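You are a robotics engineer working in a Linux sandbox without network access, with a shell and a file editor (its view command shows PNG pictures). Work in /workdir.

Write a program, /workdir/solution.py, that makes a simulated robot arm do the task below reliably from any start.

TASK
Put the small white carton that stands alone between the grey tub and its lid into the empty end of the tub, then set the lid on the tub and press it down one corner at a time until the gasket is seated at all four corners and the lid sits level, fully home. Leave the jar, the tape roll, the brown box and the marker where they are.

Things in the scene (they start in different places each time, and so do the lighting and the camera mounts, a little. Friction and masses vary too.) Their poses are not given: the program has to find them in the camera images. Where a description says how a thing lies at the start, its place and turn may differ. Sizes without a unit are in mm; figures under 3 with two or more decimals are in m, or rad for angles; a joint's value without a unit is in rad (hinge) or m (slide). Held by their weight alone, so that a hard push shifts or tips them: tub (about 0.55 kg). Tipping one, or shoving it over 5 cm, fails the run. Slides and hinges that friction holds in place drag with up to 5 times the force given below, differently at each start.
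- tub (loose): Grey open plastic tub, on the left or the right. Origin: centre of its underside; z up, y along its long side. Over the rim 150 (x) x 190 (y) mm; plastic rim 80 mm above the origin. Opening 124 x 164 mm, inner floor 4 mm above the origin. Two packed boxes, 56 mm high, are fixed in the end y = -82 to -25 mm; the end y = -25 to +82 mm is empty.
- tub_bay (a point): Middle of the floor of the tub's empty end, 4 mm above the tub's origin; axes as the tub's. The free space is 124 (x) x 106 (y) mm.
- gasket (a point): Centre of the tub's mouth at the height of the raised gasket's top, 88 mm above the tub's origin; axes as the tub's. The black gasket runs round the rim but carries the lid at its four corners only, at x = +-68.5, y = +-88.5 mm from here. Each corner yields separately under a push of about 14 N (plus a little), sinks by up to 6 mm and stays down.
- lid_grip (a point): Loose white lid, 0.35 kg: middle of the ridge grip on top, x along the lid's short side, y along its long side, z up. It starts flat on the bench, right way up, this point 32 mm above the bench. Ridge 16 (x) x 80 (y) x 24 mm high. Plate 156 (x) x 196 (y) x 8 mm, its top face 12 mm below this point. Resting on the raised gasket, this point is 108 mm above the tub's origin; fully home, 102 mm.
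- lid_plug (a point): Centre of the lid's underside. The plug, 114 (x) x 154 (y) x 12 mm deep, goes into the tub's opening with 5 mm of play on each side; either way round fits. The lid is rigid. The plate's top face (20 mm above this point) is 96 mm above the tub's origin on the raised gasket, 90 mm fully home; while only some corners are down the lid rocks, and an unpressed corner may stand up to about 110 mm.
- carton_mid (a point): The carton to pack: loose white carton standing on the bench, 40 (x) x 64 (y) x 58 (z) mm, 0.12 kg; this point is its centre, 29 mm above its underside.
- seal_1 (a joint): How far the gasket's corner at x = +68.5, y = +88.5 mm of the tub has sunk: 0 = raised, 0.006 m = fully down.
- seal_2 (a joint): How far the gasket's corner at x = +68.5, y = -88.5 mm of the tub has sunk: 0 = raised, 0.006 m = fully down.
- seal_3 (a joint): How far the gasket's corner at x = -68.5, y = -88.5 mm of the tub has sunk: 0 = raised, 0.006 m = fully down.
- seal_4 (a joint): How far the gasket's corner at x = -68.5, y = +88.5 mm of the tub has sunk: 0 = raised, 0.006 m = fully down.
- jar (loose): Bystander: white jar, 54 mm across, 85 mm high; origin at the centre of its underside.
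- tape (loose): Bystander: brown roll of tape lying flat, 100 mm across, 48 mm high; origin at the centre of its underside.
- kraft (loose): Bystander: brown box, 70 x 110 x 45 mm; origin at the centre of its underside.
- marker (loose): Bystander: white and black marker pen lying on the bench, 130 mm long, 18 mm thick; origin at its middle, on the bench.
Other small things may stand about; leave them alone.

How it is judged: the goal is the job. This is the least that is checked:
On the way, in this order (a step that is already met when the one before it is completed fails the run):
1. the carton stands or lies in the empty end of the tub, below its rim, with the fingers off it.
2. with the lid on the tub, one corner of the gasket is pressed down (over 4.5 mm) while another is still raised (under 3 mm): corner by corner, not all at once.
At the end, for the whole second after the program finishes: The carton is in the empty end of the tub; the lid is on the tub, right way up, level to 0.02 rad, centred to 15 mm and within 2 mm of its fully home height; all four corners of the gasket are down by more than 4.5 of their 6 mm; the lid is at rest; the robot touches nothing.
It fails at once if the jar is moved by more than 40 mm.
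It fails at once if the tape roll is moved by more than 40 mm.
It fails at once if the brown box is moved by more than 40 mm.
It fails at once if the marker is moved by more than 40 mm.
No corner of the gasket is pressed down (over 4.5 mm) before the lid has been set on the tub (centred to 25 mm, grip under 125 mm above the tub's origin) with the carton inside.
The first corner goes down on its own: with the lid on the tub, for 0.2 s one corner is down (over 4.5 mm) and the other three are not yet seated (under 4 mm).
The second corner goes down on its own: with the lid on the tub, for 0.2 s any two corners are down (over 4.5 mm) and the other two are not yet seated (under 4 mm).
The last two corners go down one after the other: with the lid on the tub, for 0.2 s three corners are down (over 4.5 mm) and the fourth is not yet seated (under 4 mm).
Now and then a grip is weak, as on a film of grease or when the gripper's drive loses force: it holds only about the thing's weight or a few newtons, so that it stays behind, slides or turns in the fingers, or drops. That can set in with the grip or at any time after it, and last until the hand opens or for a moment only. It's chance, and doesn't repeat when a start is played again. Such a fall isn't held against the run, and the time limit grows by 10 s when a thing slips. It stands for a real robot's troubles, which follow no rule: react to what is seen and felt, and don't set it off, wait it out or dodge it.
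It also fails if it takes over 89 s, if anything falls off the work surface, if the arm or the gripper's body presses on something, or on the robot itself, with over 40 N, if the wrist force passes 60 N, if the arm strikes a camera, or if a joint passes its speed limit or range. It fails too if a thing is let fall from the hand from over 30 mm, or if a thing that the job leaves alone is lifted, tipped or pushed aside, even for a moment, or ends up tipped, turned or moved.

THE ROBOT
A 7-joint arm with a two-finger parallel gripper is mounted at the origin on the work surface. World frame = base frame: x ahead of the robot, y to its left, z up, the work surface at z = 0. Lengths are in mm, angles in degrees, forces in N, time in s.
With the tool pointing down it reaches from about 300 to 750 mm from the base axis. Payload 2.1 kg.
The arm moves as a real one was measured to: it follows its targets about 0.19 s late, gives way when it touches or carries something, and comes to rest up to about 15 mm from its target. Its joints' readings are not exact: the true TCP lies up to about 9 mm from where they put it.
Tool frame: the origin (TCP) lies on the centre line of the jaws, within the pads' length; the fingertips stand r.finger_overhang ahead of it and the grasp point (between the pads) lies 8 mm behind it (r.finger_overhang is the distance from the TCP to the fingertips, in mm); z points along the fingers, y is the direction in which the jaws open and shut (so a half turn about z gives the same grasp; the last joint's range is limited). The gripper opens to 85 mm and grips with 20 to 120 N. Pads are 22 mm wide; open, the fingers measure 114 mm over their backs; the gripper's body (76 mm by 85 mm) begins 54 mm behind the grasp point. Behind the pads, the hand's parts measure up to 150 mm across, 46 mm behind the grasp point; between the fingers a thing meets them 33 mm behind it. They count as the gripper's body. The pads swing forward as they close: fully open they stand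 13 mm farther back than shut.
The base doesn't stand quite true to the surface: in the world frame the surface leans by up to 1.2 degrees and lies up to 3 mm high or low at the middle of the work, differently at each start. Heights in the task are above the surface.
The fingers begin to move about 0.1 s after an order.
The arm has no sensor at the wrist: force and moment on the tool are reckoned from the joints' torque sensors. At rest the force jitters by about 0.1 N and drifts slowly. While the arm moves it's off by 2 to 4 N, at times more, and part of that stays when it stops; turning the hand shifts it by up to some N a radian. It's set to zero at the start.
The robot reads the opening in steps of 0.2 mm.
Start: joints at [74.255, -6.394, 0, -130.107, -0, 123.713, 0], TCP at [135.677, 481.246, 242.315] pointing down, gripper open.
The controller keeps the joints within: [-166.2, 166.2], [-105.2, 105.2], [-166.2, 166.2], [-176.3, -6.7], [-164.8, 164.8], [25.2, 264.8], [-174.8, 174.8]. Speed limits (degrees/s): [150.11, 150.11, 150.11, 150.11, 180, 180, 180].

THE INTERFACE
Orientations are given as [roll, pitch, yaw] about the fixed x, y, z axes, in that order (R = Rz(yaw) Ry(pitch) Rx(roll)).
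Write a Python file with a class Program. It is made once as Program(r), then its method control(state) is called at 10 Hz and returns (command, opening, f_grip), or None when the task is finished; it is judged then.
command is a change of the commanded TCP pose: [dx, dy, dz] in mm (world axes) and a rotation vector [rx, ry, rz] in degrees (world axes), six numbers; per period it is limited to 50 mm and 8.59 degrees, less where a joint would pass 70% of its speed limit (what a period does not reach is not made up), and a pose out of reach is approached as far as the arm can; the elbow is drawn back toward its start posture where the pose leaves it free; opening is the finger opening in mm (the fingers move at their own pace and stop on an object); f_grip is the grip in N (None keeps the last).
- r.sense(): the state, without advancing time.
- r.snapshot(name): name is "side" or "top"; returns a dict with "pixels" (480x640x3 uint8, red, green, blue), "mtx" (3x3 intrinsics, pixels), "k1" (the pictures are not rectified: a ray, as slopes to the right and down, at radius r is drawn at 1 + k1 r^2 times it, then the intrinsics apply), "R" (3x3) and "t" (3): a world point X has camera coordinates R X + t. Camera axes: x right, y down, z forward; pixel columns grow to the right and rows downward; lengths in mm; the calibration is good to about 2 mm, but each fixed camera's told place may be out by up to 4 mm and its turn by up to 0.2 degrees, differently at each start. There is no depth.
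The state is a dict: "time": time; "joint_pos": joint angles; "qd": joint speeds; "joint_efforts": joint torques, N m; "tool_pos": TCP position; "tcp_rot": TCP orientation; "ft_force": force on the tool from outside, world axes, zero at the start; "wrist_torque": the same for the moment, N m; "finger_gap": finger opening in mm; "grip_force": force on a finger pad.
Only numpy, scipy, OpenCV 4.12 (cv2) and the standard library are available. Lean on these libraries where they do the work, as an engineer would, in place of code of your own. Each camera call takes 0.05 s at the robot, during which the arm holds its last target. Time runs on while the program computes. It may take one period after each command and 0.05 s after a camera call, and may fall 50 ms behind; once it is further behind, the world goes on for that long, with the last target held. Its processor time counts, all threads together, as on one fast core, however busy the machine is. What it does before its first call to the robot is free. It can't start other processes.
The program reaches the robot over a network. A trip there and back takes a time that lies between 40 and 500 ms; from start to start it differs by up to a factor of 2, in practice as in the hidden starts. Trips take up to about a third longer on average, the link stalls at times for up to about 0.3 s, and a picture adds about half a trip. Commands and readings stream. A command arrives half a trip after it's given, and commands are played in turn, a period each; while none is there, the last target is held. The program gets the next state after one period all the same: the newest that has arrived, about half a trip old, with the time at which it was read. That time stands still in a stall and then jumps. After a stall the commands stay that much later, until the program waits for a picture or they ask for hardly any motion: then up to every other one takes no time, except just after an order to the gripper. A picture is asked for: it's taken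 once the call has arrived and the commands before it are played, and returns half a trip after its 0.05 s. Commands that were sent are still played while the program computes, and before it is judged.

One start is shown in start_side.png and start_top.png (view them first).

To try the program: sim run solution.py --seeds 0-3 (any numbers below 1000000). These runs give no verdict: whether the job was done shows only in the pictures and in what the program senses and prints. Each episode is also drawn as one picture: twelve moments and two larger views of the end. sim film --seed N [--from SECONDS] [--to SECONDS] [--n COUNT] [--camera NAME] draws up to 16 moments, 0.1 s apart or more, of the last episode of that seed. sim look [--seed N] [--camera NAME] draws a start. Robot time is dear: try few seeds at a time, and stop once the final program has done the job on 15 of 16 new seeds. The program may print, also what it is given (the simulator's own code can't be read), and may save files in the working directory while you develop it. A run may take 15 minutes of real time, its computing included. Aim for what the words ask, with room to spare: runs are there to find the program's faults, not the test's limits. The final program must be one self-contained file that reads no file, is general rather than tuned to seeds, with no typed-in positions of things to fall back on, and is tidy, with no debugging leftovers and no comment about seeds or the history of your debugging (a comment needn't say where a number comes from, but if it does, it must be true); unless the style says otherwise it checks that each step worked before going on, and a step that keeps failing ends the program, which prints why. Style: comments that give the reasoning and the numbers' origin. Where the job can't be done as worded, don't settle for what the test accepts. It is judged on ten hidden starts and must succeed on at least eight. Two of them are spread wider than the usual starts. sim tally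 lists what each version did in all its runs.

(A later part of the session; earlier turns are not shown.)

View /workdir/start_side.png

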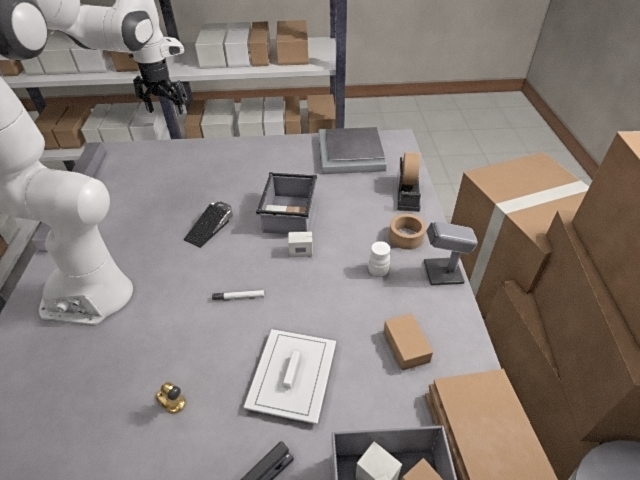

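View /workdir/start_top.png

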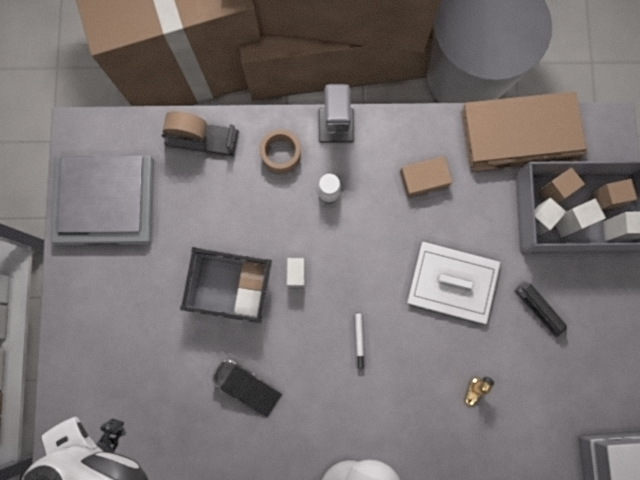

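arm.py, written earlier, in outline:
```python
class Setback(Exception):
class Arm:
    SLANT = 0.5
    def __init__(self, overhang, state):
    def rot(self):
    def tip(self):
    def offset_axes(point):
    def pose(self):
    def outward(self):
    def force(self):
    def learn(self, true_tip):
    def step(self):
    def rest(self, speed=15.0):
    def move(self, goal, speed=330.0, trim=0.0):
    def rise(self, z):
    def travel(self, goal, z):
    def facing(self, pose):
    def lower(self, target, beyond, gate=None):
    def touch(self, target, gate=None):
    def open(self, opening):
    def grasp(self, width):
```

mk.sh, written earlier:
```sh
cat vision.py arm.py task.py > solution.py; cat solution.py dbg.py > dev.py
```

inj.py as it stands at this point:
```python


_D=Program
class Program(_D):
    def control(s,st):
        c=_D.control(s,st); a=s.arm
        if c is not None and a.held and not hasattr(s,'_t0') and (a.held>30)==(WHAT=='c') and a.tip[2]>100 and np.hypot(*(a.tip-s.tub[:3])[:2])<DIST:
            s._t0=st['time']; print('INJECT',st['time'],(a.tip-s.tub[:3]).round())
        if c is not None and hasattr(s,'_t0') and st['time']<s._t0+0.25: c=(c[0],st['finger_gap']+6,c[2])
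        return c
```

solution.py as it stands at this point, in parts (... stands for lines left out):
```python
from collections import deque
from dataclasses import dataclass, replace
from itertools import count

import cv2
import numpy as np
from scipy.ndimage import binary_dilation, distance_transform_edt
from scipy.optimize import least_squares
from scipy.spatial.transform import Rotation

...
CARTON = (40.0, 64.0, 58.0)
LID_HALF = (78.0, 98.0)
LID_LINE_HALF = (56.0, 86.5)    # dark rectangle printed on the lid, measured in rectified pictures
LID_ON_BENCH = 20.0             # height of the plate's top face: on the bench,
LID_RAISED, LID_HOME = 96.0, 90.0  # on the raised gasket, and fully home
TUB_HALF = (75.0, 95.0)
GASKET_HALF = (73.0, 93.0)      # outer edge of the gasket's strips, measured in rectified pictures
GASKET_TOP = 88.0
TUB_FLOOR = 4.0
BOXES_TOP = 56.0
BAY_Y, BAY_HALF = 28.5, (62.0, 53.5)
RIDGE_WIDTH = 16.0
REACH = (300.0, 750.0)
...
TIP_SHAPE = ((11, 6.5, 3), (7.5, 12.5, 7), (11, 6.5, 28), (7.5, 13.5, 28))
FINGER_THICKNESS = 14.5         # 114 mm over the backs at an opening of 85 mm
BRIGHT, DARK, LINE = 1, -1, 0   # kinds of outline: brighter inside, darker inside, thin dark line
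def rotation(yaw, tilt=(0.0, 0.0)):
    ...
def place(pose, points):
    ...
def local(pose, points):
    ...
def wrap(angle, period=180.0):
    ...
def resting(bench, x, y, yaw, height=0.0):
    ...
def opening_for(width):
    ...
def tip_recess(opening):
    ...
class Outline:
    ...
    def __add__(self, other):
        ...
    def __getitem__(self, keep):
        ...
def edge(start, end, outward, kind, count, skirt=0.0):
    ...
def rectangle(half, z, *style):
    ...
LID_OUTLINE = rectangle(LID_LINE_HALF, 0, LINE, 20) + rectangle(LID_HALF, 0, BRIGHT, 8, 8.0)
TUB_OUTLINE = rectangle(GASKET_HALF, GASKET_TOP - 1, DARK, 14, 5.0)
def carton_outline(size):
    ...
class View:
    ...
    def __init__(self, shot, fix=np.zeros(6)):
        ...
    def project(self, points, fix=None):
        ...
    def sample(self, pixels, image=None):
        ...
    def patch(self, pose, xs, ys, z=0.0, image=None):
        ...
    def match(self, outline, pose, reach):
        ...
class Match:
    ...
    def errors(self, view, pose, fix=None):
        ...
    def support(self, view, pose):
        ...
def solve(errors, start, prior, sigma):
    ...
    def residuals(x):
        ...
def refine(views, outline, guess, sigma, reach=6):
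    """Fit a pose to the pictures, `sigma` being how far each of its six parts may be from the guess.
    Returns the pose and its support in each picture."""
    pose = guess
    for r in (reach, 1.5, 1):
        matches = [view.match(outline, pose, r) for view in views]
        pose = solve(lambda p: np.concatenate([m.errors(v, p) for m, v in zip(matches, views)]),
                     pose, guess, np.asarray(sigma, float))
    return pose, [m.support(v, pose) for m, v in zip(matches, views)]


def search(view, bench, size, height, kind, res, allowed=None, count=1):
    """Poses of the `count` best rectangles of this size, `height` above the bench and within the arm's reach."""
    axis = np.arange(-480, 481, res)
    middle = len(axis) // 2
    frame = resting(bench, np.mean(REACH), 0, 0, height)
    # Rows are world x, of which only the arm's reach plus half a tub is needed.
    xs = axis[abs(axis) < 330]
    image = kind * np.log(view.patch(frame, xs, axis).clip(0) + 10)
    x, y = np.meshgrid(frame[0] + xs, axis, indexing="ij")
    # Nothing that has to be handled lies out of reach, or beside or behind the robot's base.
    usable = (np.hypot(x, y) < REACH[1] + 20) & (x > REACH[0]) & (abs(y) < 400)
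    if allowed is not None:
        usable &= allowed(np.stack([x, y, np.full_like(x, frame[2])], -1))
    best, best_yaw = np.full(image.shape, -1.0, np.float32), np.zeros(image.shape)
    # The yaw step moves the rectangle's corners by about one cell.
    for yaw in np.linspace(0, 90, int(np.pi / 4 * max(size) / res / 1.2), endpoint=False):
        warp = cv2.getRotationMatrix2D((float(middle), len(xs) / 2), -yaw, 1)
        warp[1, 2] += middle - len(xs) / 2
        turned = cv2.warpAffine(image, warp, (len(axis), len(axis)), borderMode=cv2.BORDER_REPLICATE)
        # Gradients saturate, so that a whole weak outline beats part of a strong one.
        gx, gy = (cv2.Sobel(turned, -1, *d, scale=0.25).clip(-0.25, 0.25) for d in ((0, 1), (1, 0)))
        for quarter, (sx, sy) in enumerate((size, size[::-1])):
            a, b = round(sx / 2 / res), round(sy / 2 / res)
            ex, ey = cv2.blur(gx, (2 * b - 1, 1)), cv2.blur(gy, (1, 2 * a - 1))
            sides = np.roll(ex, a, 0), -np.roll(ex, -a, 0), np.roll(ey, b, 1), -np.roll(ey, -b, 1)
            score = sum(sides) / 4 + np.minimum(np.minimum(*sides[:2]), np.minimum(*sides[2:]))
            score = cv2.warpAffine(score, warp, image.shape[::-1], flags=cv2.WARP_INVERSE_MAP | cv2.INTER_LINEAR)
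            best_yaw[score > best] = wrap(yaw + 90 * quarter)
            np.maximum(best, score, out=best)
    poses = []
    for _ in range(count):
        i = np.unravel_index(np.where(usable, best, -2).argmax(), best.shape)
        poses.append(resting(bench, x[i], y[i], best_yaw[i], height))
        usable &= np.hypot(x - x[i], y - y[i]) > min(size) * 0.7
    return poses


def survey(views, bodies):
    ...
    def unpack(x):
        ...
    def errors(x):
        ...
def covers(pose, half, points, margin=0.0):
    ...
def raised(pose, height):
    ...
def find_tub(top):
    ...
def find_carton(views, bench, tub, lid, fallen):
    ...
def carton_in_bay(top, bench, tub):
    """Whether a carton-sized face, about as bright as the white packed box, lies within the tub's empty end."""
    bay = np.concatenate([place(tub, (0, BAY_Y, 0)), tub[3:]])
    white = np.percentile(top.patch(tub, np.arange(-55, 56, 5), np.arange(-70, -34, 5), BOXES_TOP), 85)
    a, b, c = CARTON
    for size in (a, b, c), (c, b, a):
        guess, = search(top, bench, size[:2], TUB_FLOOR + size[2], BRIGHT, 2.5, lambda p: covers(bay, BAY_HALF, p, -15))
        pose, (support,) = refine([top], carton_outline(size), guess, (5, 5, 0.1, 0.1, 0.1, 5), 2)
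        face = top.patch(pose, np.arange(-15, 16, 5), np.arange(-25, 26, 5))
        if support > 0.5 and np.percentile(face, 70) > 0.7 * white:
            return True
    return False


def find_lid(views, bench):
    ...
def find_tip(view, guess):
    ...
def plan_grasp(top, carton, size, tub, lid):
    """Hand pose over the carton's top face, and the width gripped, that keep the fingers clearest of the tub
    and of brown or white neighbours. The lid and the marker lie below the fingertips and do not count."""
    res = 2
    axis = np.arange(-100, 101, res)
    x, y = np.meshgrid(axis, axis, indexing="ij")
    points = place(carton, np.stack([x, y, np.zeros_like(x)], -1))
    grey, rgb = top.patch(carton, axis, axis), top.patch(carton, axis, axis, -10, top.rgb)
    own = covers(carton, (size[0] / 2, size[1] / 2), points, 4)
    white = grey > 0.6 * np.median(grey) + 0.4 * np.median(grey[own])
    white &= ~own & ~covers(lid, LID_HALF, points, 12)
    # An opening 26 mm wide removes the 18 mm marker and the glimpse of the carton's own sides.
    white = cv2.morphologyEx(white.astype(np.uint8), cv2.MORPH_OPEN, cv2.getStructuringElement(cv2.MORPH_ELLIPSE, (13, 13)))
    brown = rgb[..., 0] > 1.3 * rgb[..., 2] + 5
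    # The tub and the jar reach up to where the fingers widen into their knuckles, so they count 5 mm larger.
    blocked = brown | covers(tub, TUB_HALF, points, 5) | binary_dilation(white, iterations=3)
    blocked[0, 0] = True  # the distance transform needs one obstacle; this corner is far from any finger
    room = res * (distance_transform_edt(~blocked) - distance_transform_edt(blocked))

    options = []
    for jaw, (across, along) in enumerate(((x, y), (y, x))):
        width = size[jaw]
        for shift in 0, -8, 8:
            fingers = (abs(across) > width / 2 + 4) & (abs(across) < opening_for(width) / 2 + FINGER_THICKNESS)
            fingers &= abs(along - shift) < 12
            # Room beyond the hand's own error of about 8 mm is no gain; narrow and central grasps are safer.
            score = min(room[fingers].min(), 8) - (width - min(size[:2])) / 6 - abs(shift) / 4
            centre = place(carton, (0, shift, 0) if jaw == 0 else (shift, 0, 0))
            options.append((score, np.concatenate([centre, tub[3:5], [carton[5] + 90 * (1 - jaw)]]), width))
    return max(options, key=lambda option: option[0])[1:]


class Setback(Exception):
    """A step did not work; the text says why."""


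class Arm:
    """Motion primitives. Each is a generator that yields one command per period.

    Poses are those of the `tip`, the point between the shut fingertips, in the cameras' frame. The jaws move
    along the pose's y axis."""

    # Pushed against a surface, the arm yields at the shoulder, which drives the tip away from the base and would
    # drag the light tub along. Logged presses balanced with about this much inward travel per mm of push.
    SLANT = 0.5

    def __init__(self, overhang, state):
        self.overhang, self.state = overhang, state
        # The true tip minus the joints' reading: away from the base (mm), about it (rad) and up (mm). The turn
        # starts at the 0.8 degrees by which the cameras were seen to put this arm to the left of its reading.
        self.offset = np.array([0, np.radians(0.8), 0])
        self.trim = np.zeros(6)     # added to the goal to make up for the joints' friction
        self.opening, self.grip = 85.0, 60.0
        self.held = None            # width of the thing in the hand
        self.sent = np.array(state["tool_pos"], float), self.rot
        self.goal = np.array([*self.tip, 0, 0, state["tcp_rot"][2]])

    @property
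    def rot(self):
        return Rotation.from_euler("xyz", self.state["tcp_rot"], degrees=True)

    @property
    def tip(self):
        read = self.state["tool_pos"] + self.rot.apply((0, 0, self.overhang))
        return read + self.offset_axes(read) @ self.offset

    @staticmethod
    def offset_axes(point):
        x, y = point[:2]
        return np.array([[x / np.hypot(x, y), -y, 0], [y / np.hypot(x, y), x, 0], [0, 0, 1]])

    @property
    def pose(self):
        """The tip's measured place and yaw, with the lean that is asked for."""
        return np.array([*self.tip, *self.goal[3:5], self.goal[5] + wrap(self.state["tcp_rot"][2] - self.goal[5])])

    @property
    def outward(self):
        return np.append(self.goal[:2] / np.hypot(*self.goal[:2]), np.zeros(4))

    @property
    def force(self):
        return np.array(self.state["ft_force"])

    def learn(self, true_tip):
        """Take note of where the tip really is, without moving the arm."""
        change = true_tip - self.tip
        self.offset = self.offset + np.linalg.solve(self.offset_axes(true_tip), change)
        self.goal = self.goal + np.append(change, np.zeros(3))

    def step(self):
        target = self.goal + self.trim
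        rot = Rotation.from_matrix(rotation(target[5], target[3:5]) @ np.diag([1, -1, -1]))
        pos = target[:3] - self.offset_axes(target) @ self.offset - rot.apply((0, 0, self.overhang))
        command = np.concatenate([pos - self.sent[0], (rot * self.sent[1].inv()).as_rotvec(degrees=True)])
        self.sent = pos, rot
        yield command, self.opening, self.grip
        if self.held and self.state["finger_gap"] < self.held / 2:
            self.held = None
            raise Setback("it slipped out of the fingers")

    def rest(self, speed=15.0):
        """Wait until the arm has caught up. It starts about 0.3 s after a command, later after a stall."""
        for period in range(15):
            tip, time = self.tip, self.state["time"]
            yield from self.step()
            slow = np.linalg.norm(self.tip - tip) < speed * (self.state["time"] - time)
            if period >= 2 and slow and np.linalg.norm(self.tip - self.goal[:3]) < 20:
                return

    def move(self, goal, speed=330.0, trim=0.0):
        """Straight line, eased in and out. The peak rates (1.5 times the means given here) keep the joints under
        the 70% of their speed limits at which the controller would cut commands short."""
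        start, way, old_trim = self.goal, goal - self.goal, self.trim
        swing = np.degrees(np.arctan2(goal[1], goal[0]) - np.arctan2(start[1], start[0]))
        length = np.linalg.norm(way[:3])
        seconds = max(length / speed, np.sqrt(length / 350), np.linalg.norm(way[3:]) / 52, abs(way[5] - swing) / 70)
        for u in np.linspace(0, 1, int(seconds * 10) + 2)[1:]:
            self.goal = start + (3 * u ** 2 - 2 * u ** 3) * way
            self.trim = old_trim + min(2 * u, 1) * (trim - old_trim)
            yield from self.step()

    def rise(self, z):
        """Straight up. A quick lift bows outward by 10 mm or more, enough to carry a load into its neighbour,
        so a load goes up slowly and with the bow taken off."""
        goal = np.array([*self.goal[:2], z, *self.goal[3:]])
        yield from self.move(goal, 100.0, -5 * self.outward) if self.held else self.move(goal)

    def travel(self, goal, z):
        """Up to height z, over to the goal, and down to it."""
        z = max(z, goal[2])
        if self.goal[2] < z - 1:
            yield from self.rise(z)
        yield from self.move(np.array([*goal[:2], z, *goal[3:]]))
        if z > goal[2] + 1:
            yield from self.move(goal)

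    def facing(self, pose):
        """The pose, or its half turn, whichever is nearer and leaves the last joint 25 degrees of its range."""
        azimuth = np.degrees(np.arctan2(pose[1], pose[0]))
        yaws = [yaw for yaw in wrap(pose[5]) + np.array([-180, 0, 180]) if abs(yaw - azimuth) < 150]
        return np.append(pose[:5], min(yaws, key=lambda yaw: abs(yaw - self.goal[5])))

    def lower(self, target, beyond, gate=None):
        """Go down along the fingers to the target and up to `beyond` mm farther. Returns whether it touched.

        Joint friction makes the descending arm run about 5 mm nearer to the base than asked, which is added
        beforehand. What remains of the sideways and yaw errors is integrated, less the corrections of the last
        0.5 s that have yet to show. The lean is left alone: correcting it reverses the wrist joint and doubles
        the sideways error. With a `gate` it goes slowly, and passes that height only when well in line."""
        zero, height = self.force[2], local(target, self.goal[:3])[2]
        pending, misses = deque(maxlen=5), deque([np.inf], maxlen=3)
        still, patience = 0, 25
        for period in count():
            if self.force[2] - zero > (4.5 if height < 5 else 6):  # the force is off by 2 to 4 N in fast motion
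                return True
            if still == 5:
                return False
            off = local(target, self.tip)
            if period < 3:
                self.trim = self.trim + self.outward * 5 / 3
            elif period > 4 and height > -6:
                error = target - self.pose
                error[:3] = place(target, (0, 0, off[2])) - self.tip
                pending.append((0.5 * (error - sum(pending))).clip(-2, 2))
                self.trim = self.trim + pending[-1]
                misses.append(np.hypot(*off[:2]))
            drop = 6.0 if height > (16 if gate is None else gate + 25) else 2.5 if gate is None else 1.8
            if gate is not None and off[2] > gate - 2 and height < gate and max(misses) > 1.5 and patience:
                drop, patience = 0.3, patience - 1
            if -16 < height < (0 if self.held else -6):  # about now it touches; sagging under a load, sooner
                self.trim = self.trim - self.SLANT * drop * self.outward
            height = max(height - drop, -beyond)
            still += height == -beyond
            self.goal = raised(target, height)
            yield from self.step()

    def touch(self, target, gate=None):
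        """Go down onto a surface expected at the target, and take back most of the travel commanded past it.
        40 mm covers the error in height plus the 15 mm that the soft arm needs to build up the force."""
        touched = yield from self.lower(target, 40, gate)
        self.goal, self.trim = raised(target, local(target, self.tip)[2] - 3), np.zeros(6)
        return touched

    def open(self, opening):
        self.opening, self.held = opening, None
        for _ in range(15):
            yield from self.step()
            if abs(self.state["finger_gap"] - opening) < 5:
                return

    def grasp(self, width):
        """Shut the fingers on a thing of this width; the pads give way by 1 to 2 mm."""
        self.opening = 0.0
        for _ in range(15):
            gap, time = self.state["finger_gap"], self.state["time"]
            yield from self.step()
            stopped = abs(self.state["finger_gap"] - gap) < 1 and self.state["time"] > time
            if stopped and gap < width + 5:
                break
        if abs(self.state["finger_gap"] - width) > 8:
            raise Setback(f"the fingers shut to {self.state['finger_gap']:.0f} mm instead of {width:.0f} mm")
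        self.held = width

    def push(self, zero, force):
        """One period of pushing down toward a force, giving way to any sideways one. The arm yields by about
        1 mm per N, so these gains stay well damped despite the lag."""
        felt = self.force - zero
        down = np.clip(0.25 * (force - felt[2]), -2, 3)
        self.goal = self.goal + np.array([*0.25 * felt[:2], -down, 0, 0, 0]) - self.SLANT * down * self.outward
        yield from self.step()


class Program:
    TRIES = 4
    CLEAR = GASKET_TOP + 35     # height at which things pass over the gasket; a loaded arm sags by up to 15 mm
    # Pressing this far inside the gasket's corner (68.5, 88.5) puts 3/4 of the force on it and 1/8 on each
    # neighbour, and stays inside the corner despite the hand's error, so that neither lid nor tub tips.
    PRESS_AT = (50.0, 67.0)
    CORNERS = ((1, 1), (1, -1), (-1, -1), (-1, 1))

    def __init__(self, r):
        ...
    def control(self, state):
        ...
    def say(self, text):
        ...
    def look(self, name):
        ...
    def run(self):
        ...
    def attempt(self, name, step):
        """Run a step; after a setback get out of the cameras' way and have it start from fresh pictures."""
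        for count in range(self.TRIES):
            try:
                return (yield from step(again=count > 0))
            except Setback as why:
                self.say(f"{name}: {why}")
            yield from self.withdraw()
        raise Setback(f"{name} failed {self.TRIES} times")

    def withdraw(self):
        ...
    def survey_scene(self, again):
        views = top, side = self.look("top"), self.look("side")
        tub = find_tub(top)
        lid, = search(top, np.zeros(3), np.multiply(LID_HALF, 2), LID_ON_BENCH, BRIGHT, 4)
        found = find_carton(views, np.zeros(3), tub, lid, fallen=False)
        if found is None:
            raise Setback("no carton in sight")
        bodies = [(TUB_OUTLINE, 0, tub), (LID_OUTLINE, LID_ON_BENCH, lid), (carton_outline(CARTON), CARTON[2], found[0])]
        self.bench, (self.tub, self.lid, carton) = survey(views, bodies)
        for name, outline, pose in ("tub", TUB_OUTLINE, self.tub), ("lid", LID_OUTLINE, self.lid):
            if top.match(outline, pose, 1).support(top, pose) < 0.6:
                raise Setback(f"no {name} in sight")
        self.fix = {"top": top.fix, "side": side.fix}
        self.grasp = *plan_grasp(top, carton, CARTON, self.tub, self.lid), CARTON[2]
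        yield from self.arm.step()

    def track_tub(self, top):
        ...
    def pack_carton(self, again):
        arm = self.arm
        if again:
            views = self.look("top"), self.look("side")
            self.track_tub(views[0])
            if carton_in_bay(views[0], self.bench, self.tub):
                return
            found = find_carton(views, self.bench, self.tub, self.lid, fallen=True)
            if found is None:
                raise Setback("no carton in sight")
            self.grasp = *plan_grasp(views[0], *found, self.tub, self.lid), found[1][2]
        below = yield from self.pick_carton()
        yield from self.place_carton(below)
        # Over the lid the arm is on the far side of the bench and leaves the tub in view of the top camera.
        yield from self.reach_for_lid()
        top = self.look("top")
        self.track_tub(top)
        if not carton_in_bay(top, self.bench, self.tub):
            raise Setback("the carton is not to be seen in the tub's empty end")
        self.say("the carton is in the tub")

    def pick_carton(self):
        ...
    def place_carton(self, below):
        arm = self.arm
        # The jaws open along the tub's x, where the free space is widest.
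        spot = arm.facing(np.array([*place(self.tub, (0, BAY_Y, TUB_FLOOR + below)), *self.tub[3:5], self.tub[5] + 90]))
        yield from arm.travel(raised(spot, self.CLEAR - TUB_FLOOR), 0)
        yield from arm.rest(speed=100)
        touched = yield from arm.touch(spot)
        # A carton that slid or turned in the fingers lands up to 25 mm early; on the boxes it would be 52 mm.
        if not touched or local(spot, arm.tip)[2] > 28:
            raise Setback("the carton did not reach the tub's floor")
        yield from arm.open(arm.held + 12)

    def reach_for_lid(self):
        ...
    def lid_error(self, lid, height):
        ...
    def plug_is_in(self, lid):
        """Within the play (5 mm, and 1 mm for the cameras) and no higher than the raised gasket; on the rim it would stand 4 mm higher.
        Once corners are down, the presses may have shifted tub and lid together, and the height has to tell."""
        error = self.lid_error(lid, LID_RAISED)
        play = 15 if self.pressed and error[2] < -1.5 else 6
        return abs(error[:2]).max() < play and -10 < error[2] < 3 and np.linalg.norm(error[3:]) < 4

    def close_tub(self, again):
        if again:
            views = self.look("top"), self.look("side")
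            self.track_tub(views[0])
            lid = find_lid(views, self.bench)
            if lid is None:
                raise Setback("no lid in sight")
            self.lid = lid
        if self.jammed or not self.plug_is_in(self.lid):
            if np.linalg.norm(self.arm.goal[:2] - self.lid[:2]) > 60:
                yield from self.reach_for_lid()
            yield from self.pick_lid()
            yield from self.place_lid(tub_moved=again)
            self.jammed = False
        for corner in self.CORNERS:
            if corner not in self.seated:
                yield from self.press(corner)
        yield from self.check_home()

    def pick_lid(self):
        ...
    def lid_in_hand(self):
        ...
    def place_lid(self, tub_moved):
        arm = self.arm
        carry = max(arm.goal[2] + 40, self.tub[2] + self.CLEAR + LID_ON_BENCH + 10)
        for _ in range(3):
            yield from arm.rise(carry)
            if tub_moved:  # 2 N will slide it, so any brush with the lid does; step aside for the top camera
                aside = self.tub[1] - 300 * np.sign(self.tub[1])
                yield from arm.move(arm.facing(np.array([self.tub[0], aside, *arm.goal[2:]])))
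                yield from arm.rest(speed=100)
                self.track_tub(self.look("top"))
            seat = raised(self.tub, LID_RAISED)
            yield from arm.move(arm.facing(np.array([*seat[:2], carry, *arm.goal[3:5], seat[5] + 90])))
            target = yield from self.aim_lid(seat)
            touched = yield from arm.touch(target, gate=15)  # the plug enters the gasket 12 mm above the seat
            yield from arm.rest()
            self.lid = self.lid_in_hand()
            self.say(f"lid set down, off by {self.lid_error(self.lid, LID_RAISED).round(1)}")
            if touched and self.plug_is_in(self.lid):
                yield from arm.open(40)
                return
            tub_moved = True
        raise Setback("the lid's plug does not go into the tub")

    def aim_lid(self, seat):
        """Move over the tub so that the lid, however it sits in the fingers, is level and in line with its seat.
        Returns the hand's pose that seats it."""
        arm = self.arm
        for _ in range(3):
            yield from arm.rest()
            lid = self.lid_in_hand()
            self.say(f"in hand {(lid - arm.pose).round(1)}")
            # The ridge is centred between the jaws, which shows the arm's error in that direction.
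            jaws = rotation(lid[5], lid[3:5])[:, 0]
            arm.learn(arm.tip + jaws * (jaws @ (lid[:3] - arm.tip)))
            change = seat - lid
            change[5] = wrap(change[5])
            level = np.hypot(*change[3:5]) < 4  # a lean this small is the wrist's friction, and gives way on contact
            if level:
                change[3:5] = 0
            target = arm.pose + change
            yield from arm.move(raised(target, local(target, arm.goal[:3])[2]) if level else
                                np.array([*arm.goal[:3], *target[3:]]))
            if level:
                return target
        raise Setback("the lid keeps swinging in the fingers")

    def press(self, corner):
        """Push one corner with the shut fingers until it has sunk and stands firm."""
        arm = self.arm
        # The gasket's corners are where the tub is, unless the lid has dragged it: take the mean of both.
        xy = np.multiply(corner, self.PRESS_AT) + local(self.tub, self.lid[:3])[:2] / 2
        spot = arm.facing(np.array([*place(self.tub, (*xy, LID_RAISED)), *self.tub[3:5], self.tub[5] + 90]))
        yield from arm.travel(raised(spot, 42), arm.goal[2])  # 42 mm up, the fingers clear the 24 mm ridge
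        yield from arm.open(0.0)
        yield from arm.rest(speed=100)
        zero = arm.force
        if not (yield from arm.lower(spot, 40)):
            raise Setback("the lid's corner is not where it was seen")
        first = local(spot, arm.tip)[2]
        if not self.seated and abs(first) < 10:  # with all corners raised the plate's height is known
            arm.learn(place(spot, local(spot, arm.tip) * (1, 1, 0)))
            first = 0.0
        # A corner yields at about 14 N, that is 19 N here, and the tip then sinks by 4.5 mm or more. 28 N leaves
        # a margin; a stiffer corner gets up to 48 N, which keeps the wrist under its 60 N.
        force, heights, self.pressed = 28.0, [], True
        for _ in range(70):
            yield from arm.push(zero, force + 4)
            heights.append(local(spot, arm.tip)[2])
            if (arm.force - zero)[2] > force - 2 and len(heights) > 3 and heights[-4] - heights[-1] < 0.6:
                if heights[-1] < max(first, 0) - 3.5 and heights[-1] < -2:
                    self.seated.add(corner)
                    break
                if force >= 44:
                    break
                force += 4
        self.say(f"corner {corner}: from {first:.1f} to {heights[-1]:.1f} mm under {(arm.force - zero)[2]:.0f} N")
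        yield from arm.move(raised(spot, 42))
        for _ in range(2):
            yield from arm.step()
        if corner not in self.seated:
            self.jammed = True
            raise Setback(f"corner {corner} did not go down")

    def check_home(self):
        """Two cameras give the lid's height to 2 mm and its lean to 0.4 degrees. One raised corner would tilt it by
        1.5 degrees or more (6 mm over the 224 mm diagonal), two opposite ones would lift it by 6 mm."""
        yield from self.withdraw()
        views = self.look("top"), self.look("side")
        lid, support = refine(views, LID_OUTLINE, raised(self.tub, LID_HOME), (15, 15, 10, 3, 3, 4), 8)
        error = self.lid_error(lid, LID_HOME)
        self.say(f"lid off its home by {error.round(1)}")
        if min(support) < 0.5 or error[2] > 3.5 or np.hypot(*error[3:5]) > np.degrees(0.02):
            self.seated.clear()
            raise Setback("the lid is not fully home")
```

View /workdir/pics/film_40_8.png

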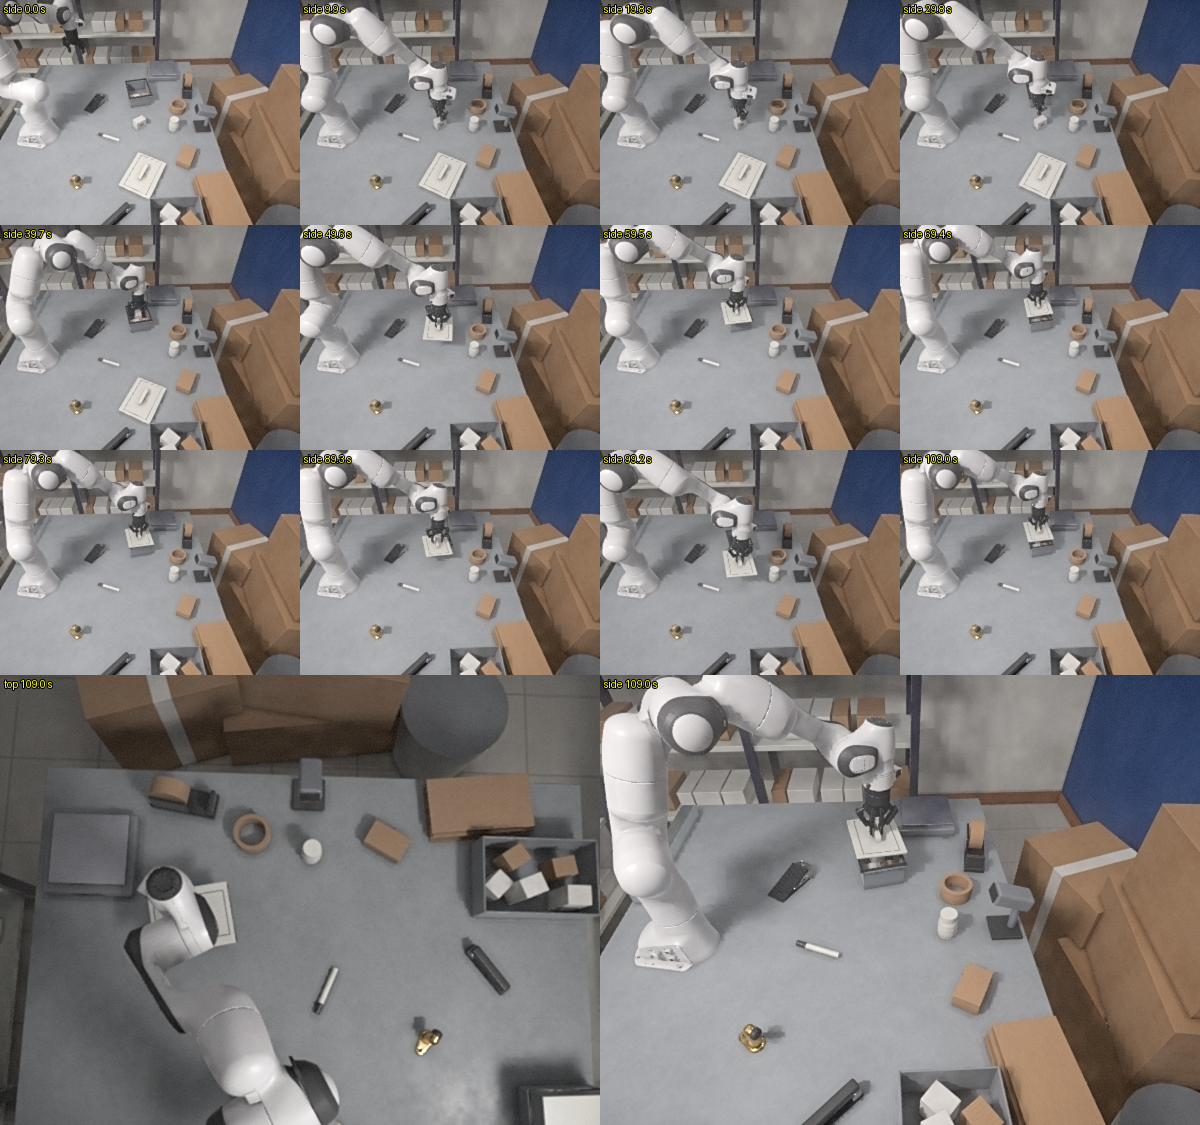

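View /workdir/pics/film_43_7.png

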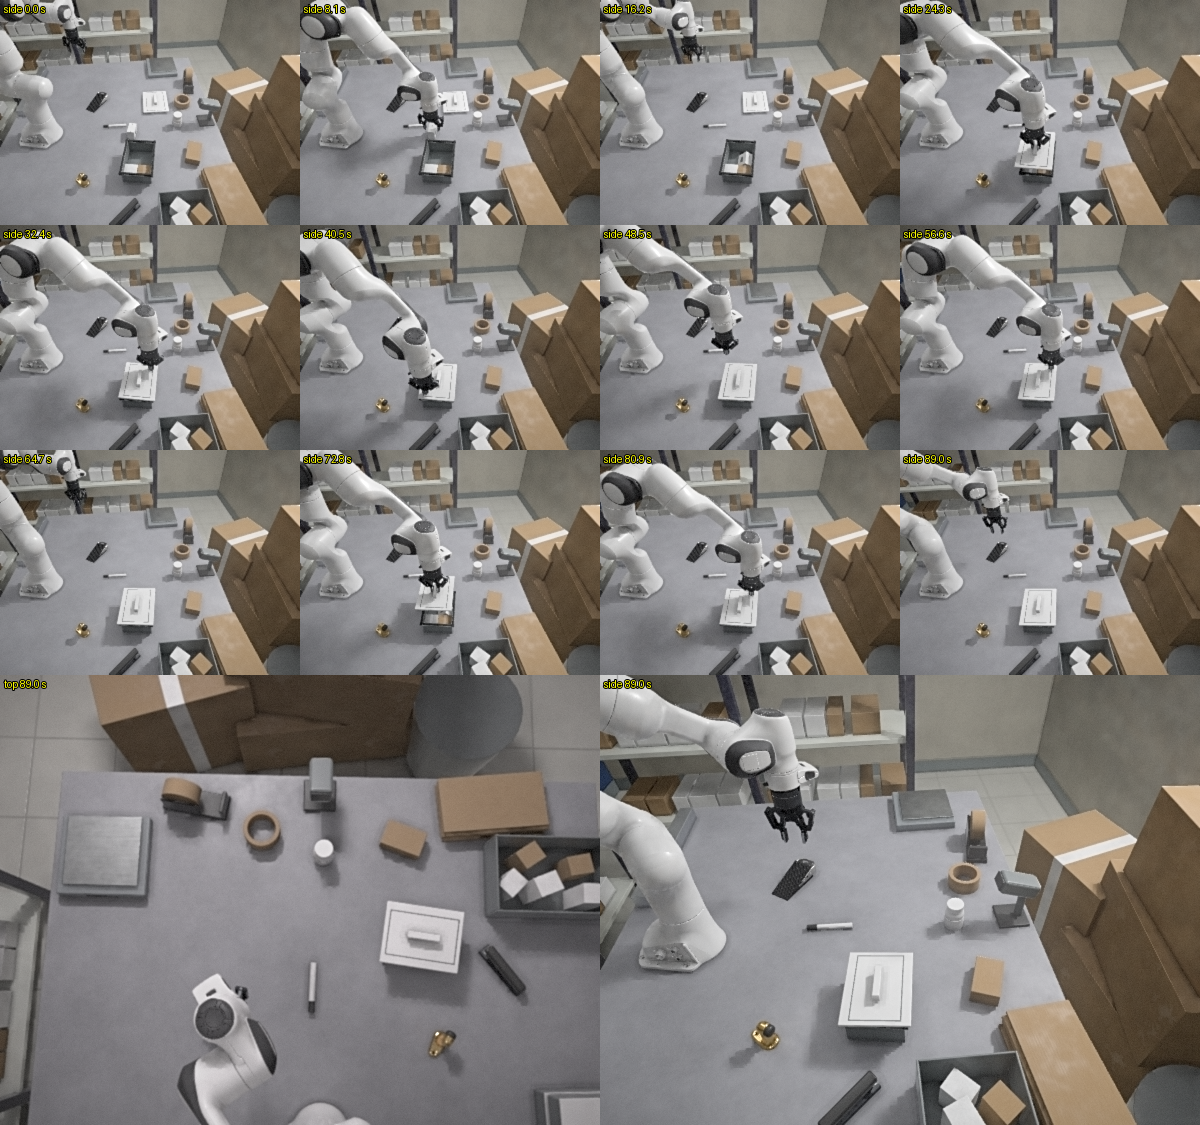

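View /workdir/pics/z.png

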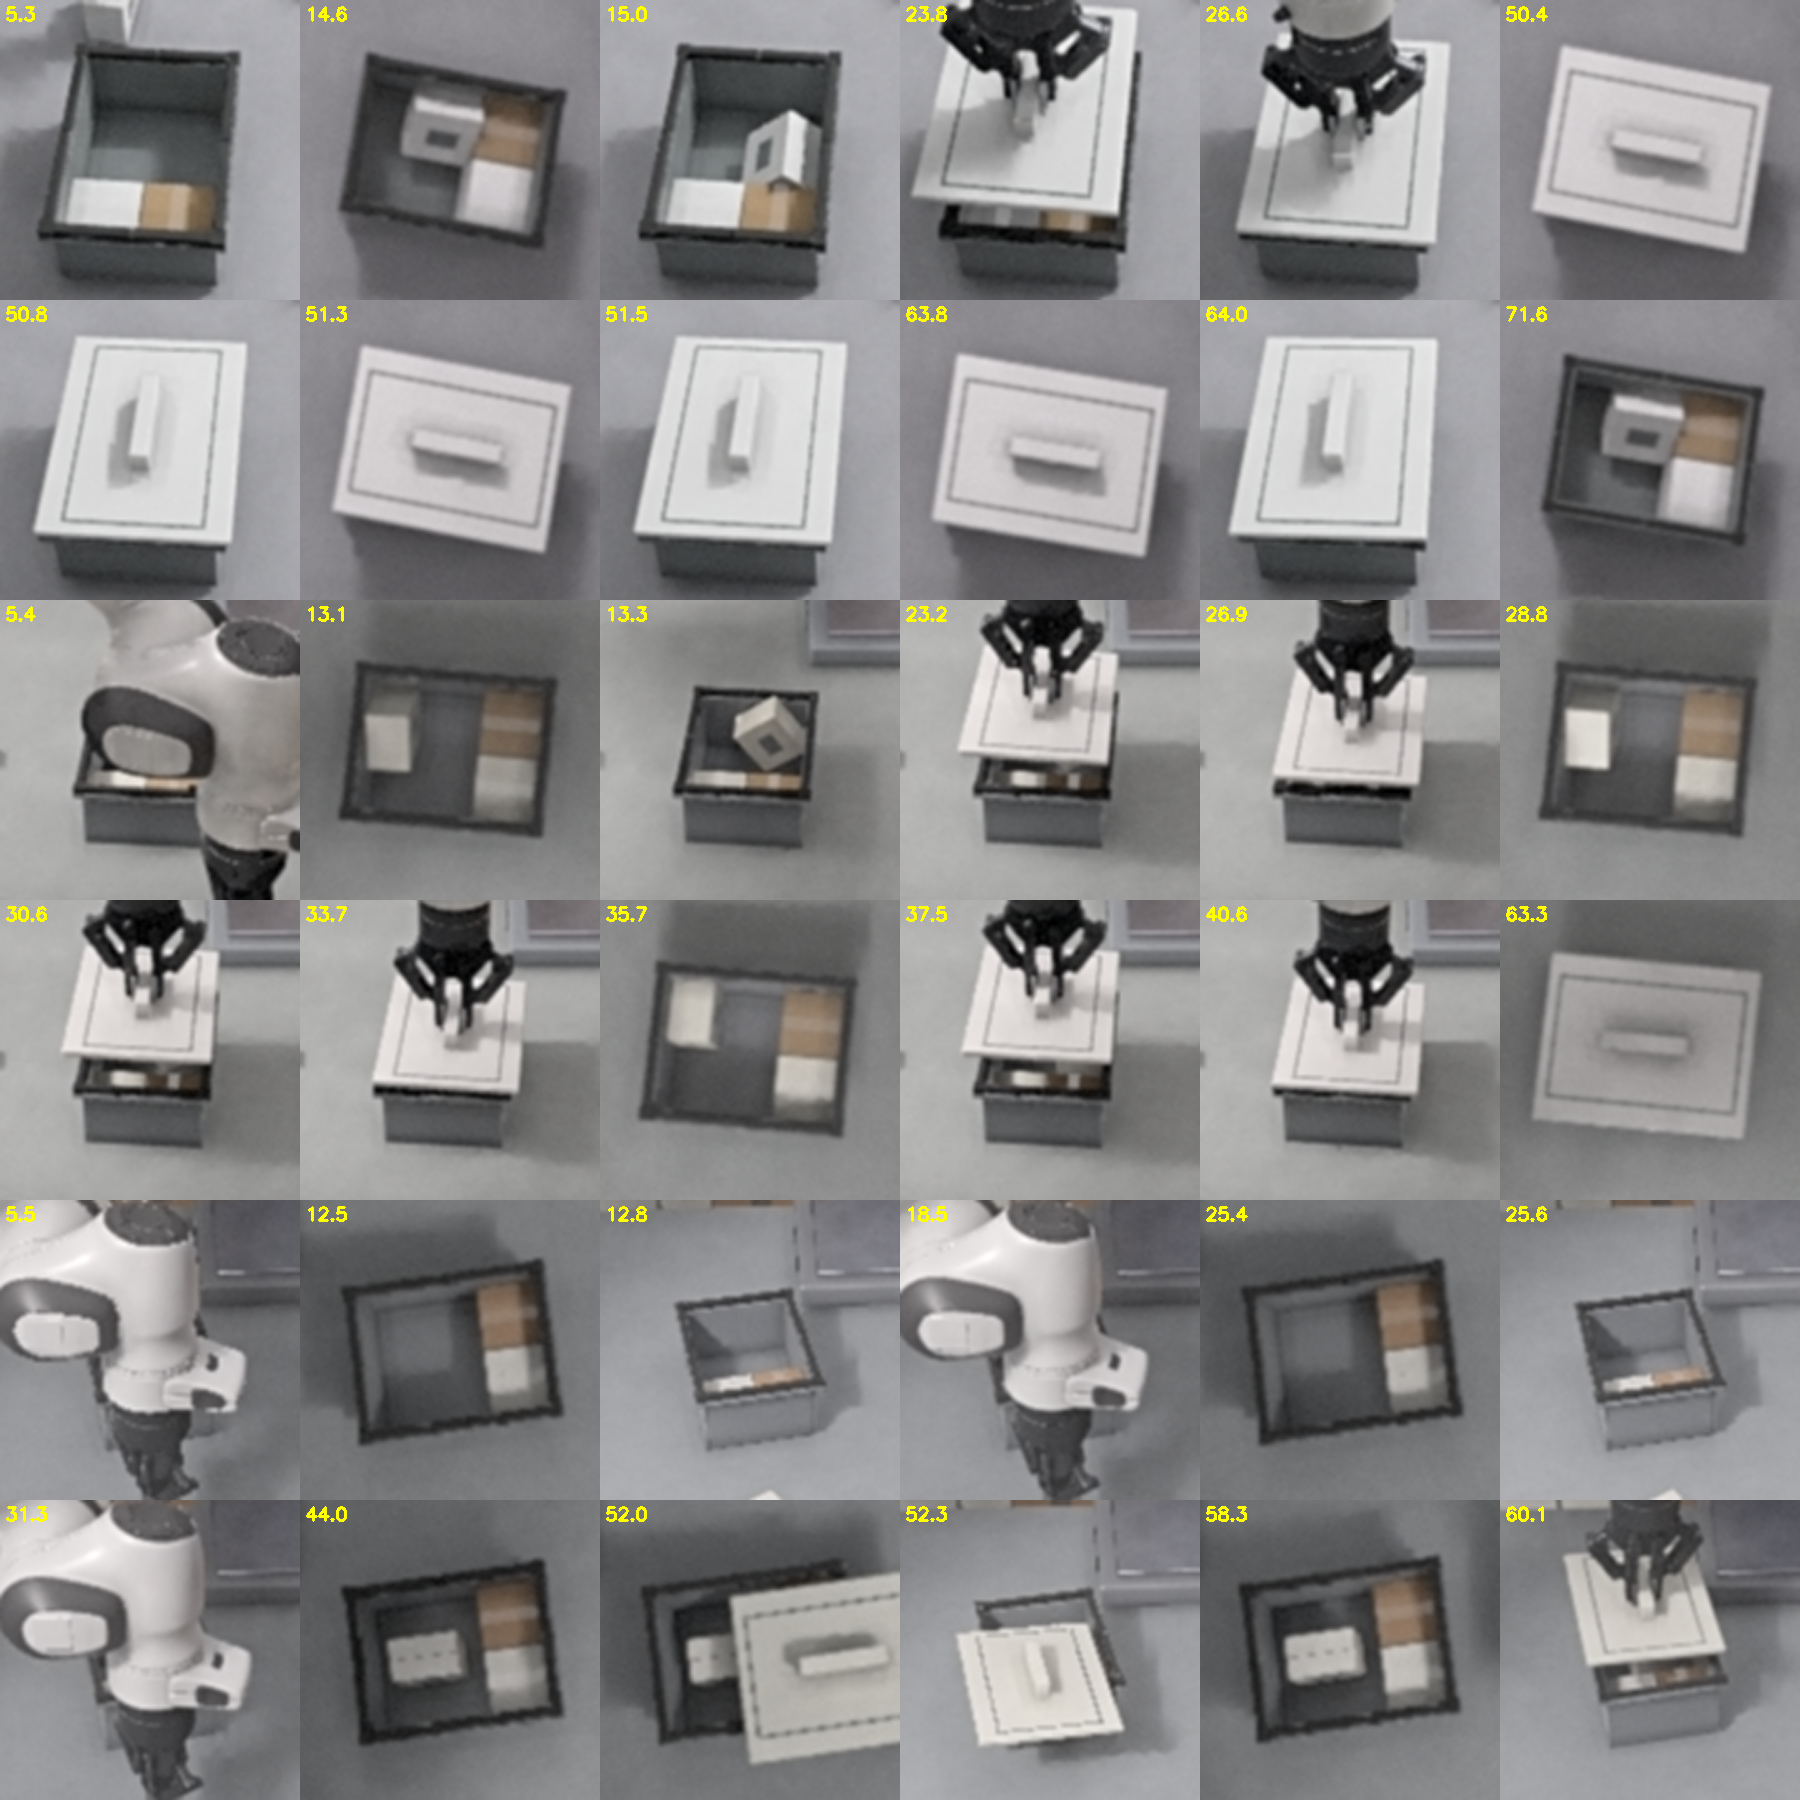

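```bash
cd /workdir && python3 - <<'E'
import re
def sub(f,a,b):
    s=open(f).read(); assert s.count(a)==1,(f,a,s.count(a)); open(f,'w').write(s.replace(a,b))
v='vision.py'; t='task.py'; a='arm.py'
sub(v,'''from collections import deque
from dataclasses import dataclass, replace
from itertools import count
''','''"""Pack the carton into the tub, set the lid on it and press its four corners home, one at a time.

Things are found by fitting their known outlines to both cameras' pictures. The arm is soft and its readings are off
by more than the lid's 5 mm of play, so heights are felt by touch and the held lid is aimed by camera. Each step
checks its result; after a setback, such as a slip, the step starts again from fresh pictures.

Lengths are in mm, angles in degrees, forces in N and times in s. A period is 0.1 s.
"""
import itertools
from collections import deque
from dataclasses import dataclass, replace
''')
sub(a,'in count():','in itertools.count():')
sub(v,'''    """Whether a carton-sized face, about as bright as the white packed box, lies within the tub's empty end."""''',
'''    """Pose of a carton-sized face, about as bright as the white packed box, within the tub's empty end, or None.
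    Its height is that of a carton resting on the floor: one camera cannot tell whether it really does."""''')
sub(v,'''        guess, = search(top, bench, size[:2], TUB_FLOOR + size[2], BRIGHT, 2.5, lambda p: covers(bay, BAY_HALF, p, -15))
''','''        guess, = search(top, bench, size[:2], TUB_FLOOR + size[2], BRIGHT, 2.5,
                        lambda p: covers(bay, BAY_HALF, p, -15))
''')
sub(v,'''            return True
    return False
''','''            return pose
    return None
''')
sub(v,'''    white = cv2.morphologyEx(white.astype(np.uint8), cv2.MORPH_OPEN, cv2.getStructuringElement(cv2.MORPH_ELLIPSE, (13, 13)))
''','''    disc = cv2.getStructuringElement(cv2.MORPH_ELLIPSE, (13, 13))
    white = cv2.morphologyEx(white.astype(np.uint8), cv2.MORPH_OPEN, disc)
''')
sub(t,'''    TRIES = 4
''','''    TRIES = 4
    TIME_LIMIT = 89.0
''')
sub(t,'''        for count in range(self.TRIES):
            try:
                return (yield from step(again=count > 0))''','''        for tried in range(self.TRIES):
            try:
                return (yield from step(again=tried > 0))''')
sub(t,'''        bodies = [(TUB_OUTLINE, 0, tub), (LID_OUTLINE, LID_ON_BENCH, lid), (carton_outline(CARTON), CARTON[2], found[0])]
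''','''        bodies = [(TUB_OUTLINE, 0, tub), (LID_OUTLINE, LID_ON_BENCH, lid),
                  (carton_outline(CARTON), CARTON[2], found[0])]
''')
sub(t,'''            if carton_in_bay(views[0], self.bench, self.tub):
                return
''','''            face = carton_in_bay(views[0], self.bench, self.tub)
            if face is not None:
                return (yield from self.settle_carton(face))
''')
sub(t,'''        if not carton_in_bay(top, self.bench, self.tub):''','''        if carton_in_bay(top, self.bench, self.tub) is None:''')
sub(t,'''        # A carton that slid or turned in the fingers lands up to 25 mm early; on the boxes it would be 52 mm.
        if not touched or local(spot, arm.tip)[2] > 28:
            raise Setback("the carton did not reach the tub's floor")
        yield from arm.open(arm.held + 12)
''','''        early = local(spot, arm.tip)[2]
        # A carton that slid or turned in the fingers lands up to 25 mm early; on the boxes it would be 52 mm.
        if not touched or early > 28:
            raise Setback("the carton did not reach the tub's floor")
        yield from arm.open(arm.held + 12)
        if early > 10:
            raise Setback("the carton had shifted in the fingers and may not lie flat")

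    def settle_carton(self, face):
        """A carton that fell into the tub may be wedged at a slant, in the way of the lid's plug. So feel its
        height, and if it stands too high, wipe it down toward the middle of the empty end."""
        arm = self.arm
        face = arm.facing(np.array([*face[:3], *self.tub[3:5], self.tub[5] + 90]))
        arm.opening = 0.0
        yield from arm.travel(raised(face, self.CLEAR - local(self.tub, face[:3])[2]), self.CLEAR)
        yield from arm.rest(speed=100)
        touched = yield from arm.touch(face)
        if touched and local(face, arm.tip)[2] < 7:
            self.say("the carton fell into the tub and lies flat")
            return
        # 8 mm past the contact gives about 8 N, too little to sink a corner of the gasket.
        yield from arm.move(raised(arm.goal, -5), 30)
        middle = place(self.tub, (0, BAY_Y, 0))
        yield from arm.move(np.array([*middle[:2], *arm.goal[2:]]), 30)
        yield from arm.rest()
        raise Setback("the carton was wedged in the tub")
''')
sub(t,'''        """Within the play (5 mm, and 1 mm for the cameras) and no higher than the raised gasket; on the rim it would stand 4 mm higher.
        Once corners are down, the presses may have shifted tub and lid together, and the height has to tell."""
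        error = self.lid_error(lid, LID_RAISED)
        play = 15 if self.pressed and error[2] < -1.5 else 6
''','''        """Whether the lid is within its play and no higher than the raised gasket; with its plug on the rim it
        would stand 4 mm higher. Pressing may shift tub and lid together, and then the height has to tell."""
        error = self.lid_error(lid, LID_RAISED)
        play = 15 if self.pressed and error[2] < -1.5 else self.PLAY
''')
sub(t,'''    CORNERS = (''','''    PLAY = 6.0                  # the plug's 5 mm, and 1 mm for the cameras
    CORNERS = (''')
sub(t,'''        yield from self.check_home()
''','''        # The last look takes about 5 s. It only confirms what was felt, so it is not worth overrunning for.
        if self.arm.state["time"] < self.TIME_LIMIT - 7:
            yield from self.check_home()
        yield from self.arm.rest(speed=100)
''')
sub(t,'''carry, *arm.goal[3:5], seat[5] + 90])))''','''carry, *seat[3:5], seat[5] + 90])))''')
sub(t,'''            self.say(f"lid set down, off by {self.lid_error(self.lid, LID_RAISED).round(1)}")
            if touched and self.plug_is_in(self.lid):
                yield from arm.open(40)
                return
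''','''            error = self.lid_error(self.lid, LID_RAISED)
            self.say(f"lid set down, {describe(error)}")
            if touched and abs(error[:2]).max() < self.PLAY:
                yield from arm.open(40)
                if self.plug_is_in(self.lid):
                    return
                # In line but held at a slant, it will have dropped in on release; both cameras have to confirm it.
                raise Setback("the lid did not lie flat while it was held")
''')
sub(t,'''            self.say(f"in hand {(lid - arm.pose).round(1)}")
''','')
sub(t,'''        if not self.seated and abs(first) < 10:''','''        if not self.pressed and abs(first) < 10:''')
sub(t,'''        self.say(f"lid off its home by {error.round(1)}")''','''        self.say(f"lid pressed home, {describe(error)}")''')
sub(t,'''

class Program:''','''

def describe(error):
    return (f"{np.hypot(*error[:2]):.1f} mm off centre, {error[2]:+.1f} mm in height, "
            f"leaning {np.hypot(*error[3:5]):.1f} degrees")


class Program:''')
s=open('dbg.py').read()
s=s.replace("    def control(s,st):","""    def place_carton(s,b):
        yield from _P.place_carton(s,b); s.say('early %.1f'%(local(s.tub,s.arm.tip)[2]-4-b))
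    def lid_in_hand(s):
        l=_P.lid_in_hand(s); s.say('  in hand %s err %s'%((l-s.arm.pose).round(1),s.lid_error(l,96).round(1))); return l
    def control(s,st):""",1)
open('dbg.py','w').write(s)
E
sh mk.sh; for i in 1 2 3 4; do grep WHAT= i$i.py; done; for i in 1 2 3 4; do w=$(grep "^WHAT=" i$i.py); (cat dev.py; echo "$w"; cat inj.py) > j$i.py; done
(sim run j2.py --seeds 7 > o2 2>&1 & sim run j4.py --seeds 9 > o4 2>&1 & sim run j1.py --seeds 6 > o1 2>&1 & wait); cat o1 o2 o4; awk 'length>120' solution.py
```

```text
WHAT='c';DIST=200
        if c is not None and a.held and not hasattr(s,'_t0') and (a.held>30)==(WHAT=='c') and a.tip[2]>100 and np.hypot(*(a.tip-s.tub[:3])[:2])<DIST:
WHAT='c';DIST=110
        if c is not None and a.held and not hasattr(s,'_t0') and (a.held>30)==(WHAT=='c') and a.tip[2]>100 and np.hypot(*(a.tip-s.tub[:3])[:2])<DIST:
WHAT='l';DIST=260
        if c is not None and a.held and not hasattr(s,'_t0') and (a.held>30)==(WHAT=='c') and a.tip[2]>100 and np.hypot(*(a.tip-s.tub[:3])[:2])<DIST:
WHAT='l';DIST=20
        if c is not None and a.held and not hasattr(s,'_t0') and (a.held>30)==(WHAT=='c') and a.tip[2]>100 and np.hypot(*(a.tip-s.tub[:3])[:2])<DIST:
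seed 6: ran (36.23 s, 1.72 s of it while the program computed)
  peaks (forces smoothed over 0.04 s; joint_speed as a share of its limit): {'wrist_N': 9.68, 'joint_speed': 0.32}
  printed:
      0.8 s: grasp [603. -72.  59.   0.   1.  25.] w40
      8.6 s: below 37.5 off [-2.23  0.86 -0.09]
    INJECT 10.7083 [  62. -148.  151.]
    10.9 WEAK 0.0 40.986
     11.4 s: packing the carton: it slipped out of the fingers
     17.7 s: packing the carton: the carton was wedged in the tub
     20.5 s: grasp [478. 159.  88.   0.   1.  88.] w64
     25.9 s: packing the carton: the carton's top is not where it was seen
     32.6 s: packing the carton: the carton was wedged in the tub
     34.9 s: giving up: packing the carton failed 4 times
    LOG data/r_1060234814.pk t=34.9
seed 6 drawn, picture: /workdir/pics/film_46_6.png
1 run
seed 7: ran (67.43 s, 0.62 s of it while the program computed)
  peaks (forces smoothed over 0.04 s; joint_speed as a share of its limit): {'wrist_N': 28.6, 'joint_speed': 0.35}
  printed:
      0.8 s: grasp [460. -42.  57.   1.  -1.  76.] w40
      8.4 s: below 37.7 off [-3.72  0.8   0.79]
    INJECT 10.5083 [-12.  79. 161.]
    10.7 WEAK 36.72731280326843 39.123
     11.2 s: packing the carton: it slipped out of the fingers
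     21.7 s: packing the carton: the carton was wedged in the tub
     30.4 s: the carton fell into the tub and lies flat
     38.9 s:   in hand [ -1.1  -0.4  -0.4  -0.4   1.7 -90.3] err [-7.6  2.1 46.8 -0.4  1.7 -0.3]
     42.1 s:   in hand [  1.2   1.5  -0.    0.1   0.1 -90.3] err [ 3.5  2.7  0.5  0.1  0.1 -0.2]
     42.1 s: lid set down, 4.4 mm off centre, +0.5 mm in height, leaning 0.1 degrees
     47.4 s: corner (1, 1): from 0.0 to -5.1 mm under 28 N
     52.3 s: corner (1, -1): from 0.1 to -5.7 mm under 26 N
     56.9 s: corner (-1, -1): from -0.4 to -5.6 mm under 26 N
     61.6 s: corner (-1, 1): from -0.6 to -6.4 mm under 26 N
     65.7 s: lid pressed home, 5.0 mm off centre, +2.0 mm in height, leaning 0.3 degrees
     66.0 s: done
    LOG data/r_1112735967.pk t=66.0
seed 7 drawn, picture: /workdir/pics/film_45_7.png
1 run
seed 9: ran (64.18 s, 0.75 s of it while the program computed)
  peaks (forces smoothed over 0.04 s; joint_speed as a share of its limit): {'wrist_N': 28.69, 'joint_speed': 0.56}
  printed:
      0.9 s: grasp [427. -88.  59.  -0.   1.  42.] w40
      8.6 s: below 37.9 off [-0.72  1.09 -0.6 ]
     14.3 s: early -0.9
     17.0 s: the carton is in the tub
    INJECT 22.2417 [-10.   3. 146.]
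    22.5 WEAK 0.0 20.907
     23.1 s:   in hand [ -5.8  -2.8 -49.1  -0.5   1.9 -90.4] err [-5.8 -1.9  2.4 -0.5  1.9 -1. ]
     23.2 s: closing the tub: it slipped out of the fingers
     35.5 s:   in hand [  1.8  -1.1   0.1  -0.2   1.6 -90.2] err [-7.2 -1.1 47.8 -0.2  1.6 -0.5]
     38.7 s:   in hand [  1.    1.2   0.1   0.8   0.9 -90.1] err [2.3 2.4 0.7 0.8 0.9 0. ]
     38.7 s: lid set down, 3.3 mm off centre, +0.7 mm in height, leaning 1.2 degrees
     43.9 s: corner (1, 1): from 0.0 to -4.7 mm under 27 N
     48.9 s: corner (1, -1): from 0.9 to -4.6 mm under 26 N
     53.7 s: corner (-1, -1): from 0.8 to -4.7 mm under 27 N
     58.4 s: corner (-1, 1): from -0.3 to -6.2 mm under 27 N
     62.5 s: lid pressed home, 4.0 mm off centre, +1.1 mm in height, leaning 0.3 degrees
     62.8 s: done
    LOG data/r_1117210283.pk t=62.8
seed 9 drawn, picture: /workdir/pics/film_44_9.png
1 run
```

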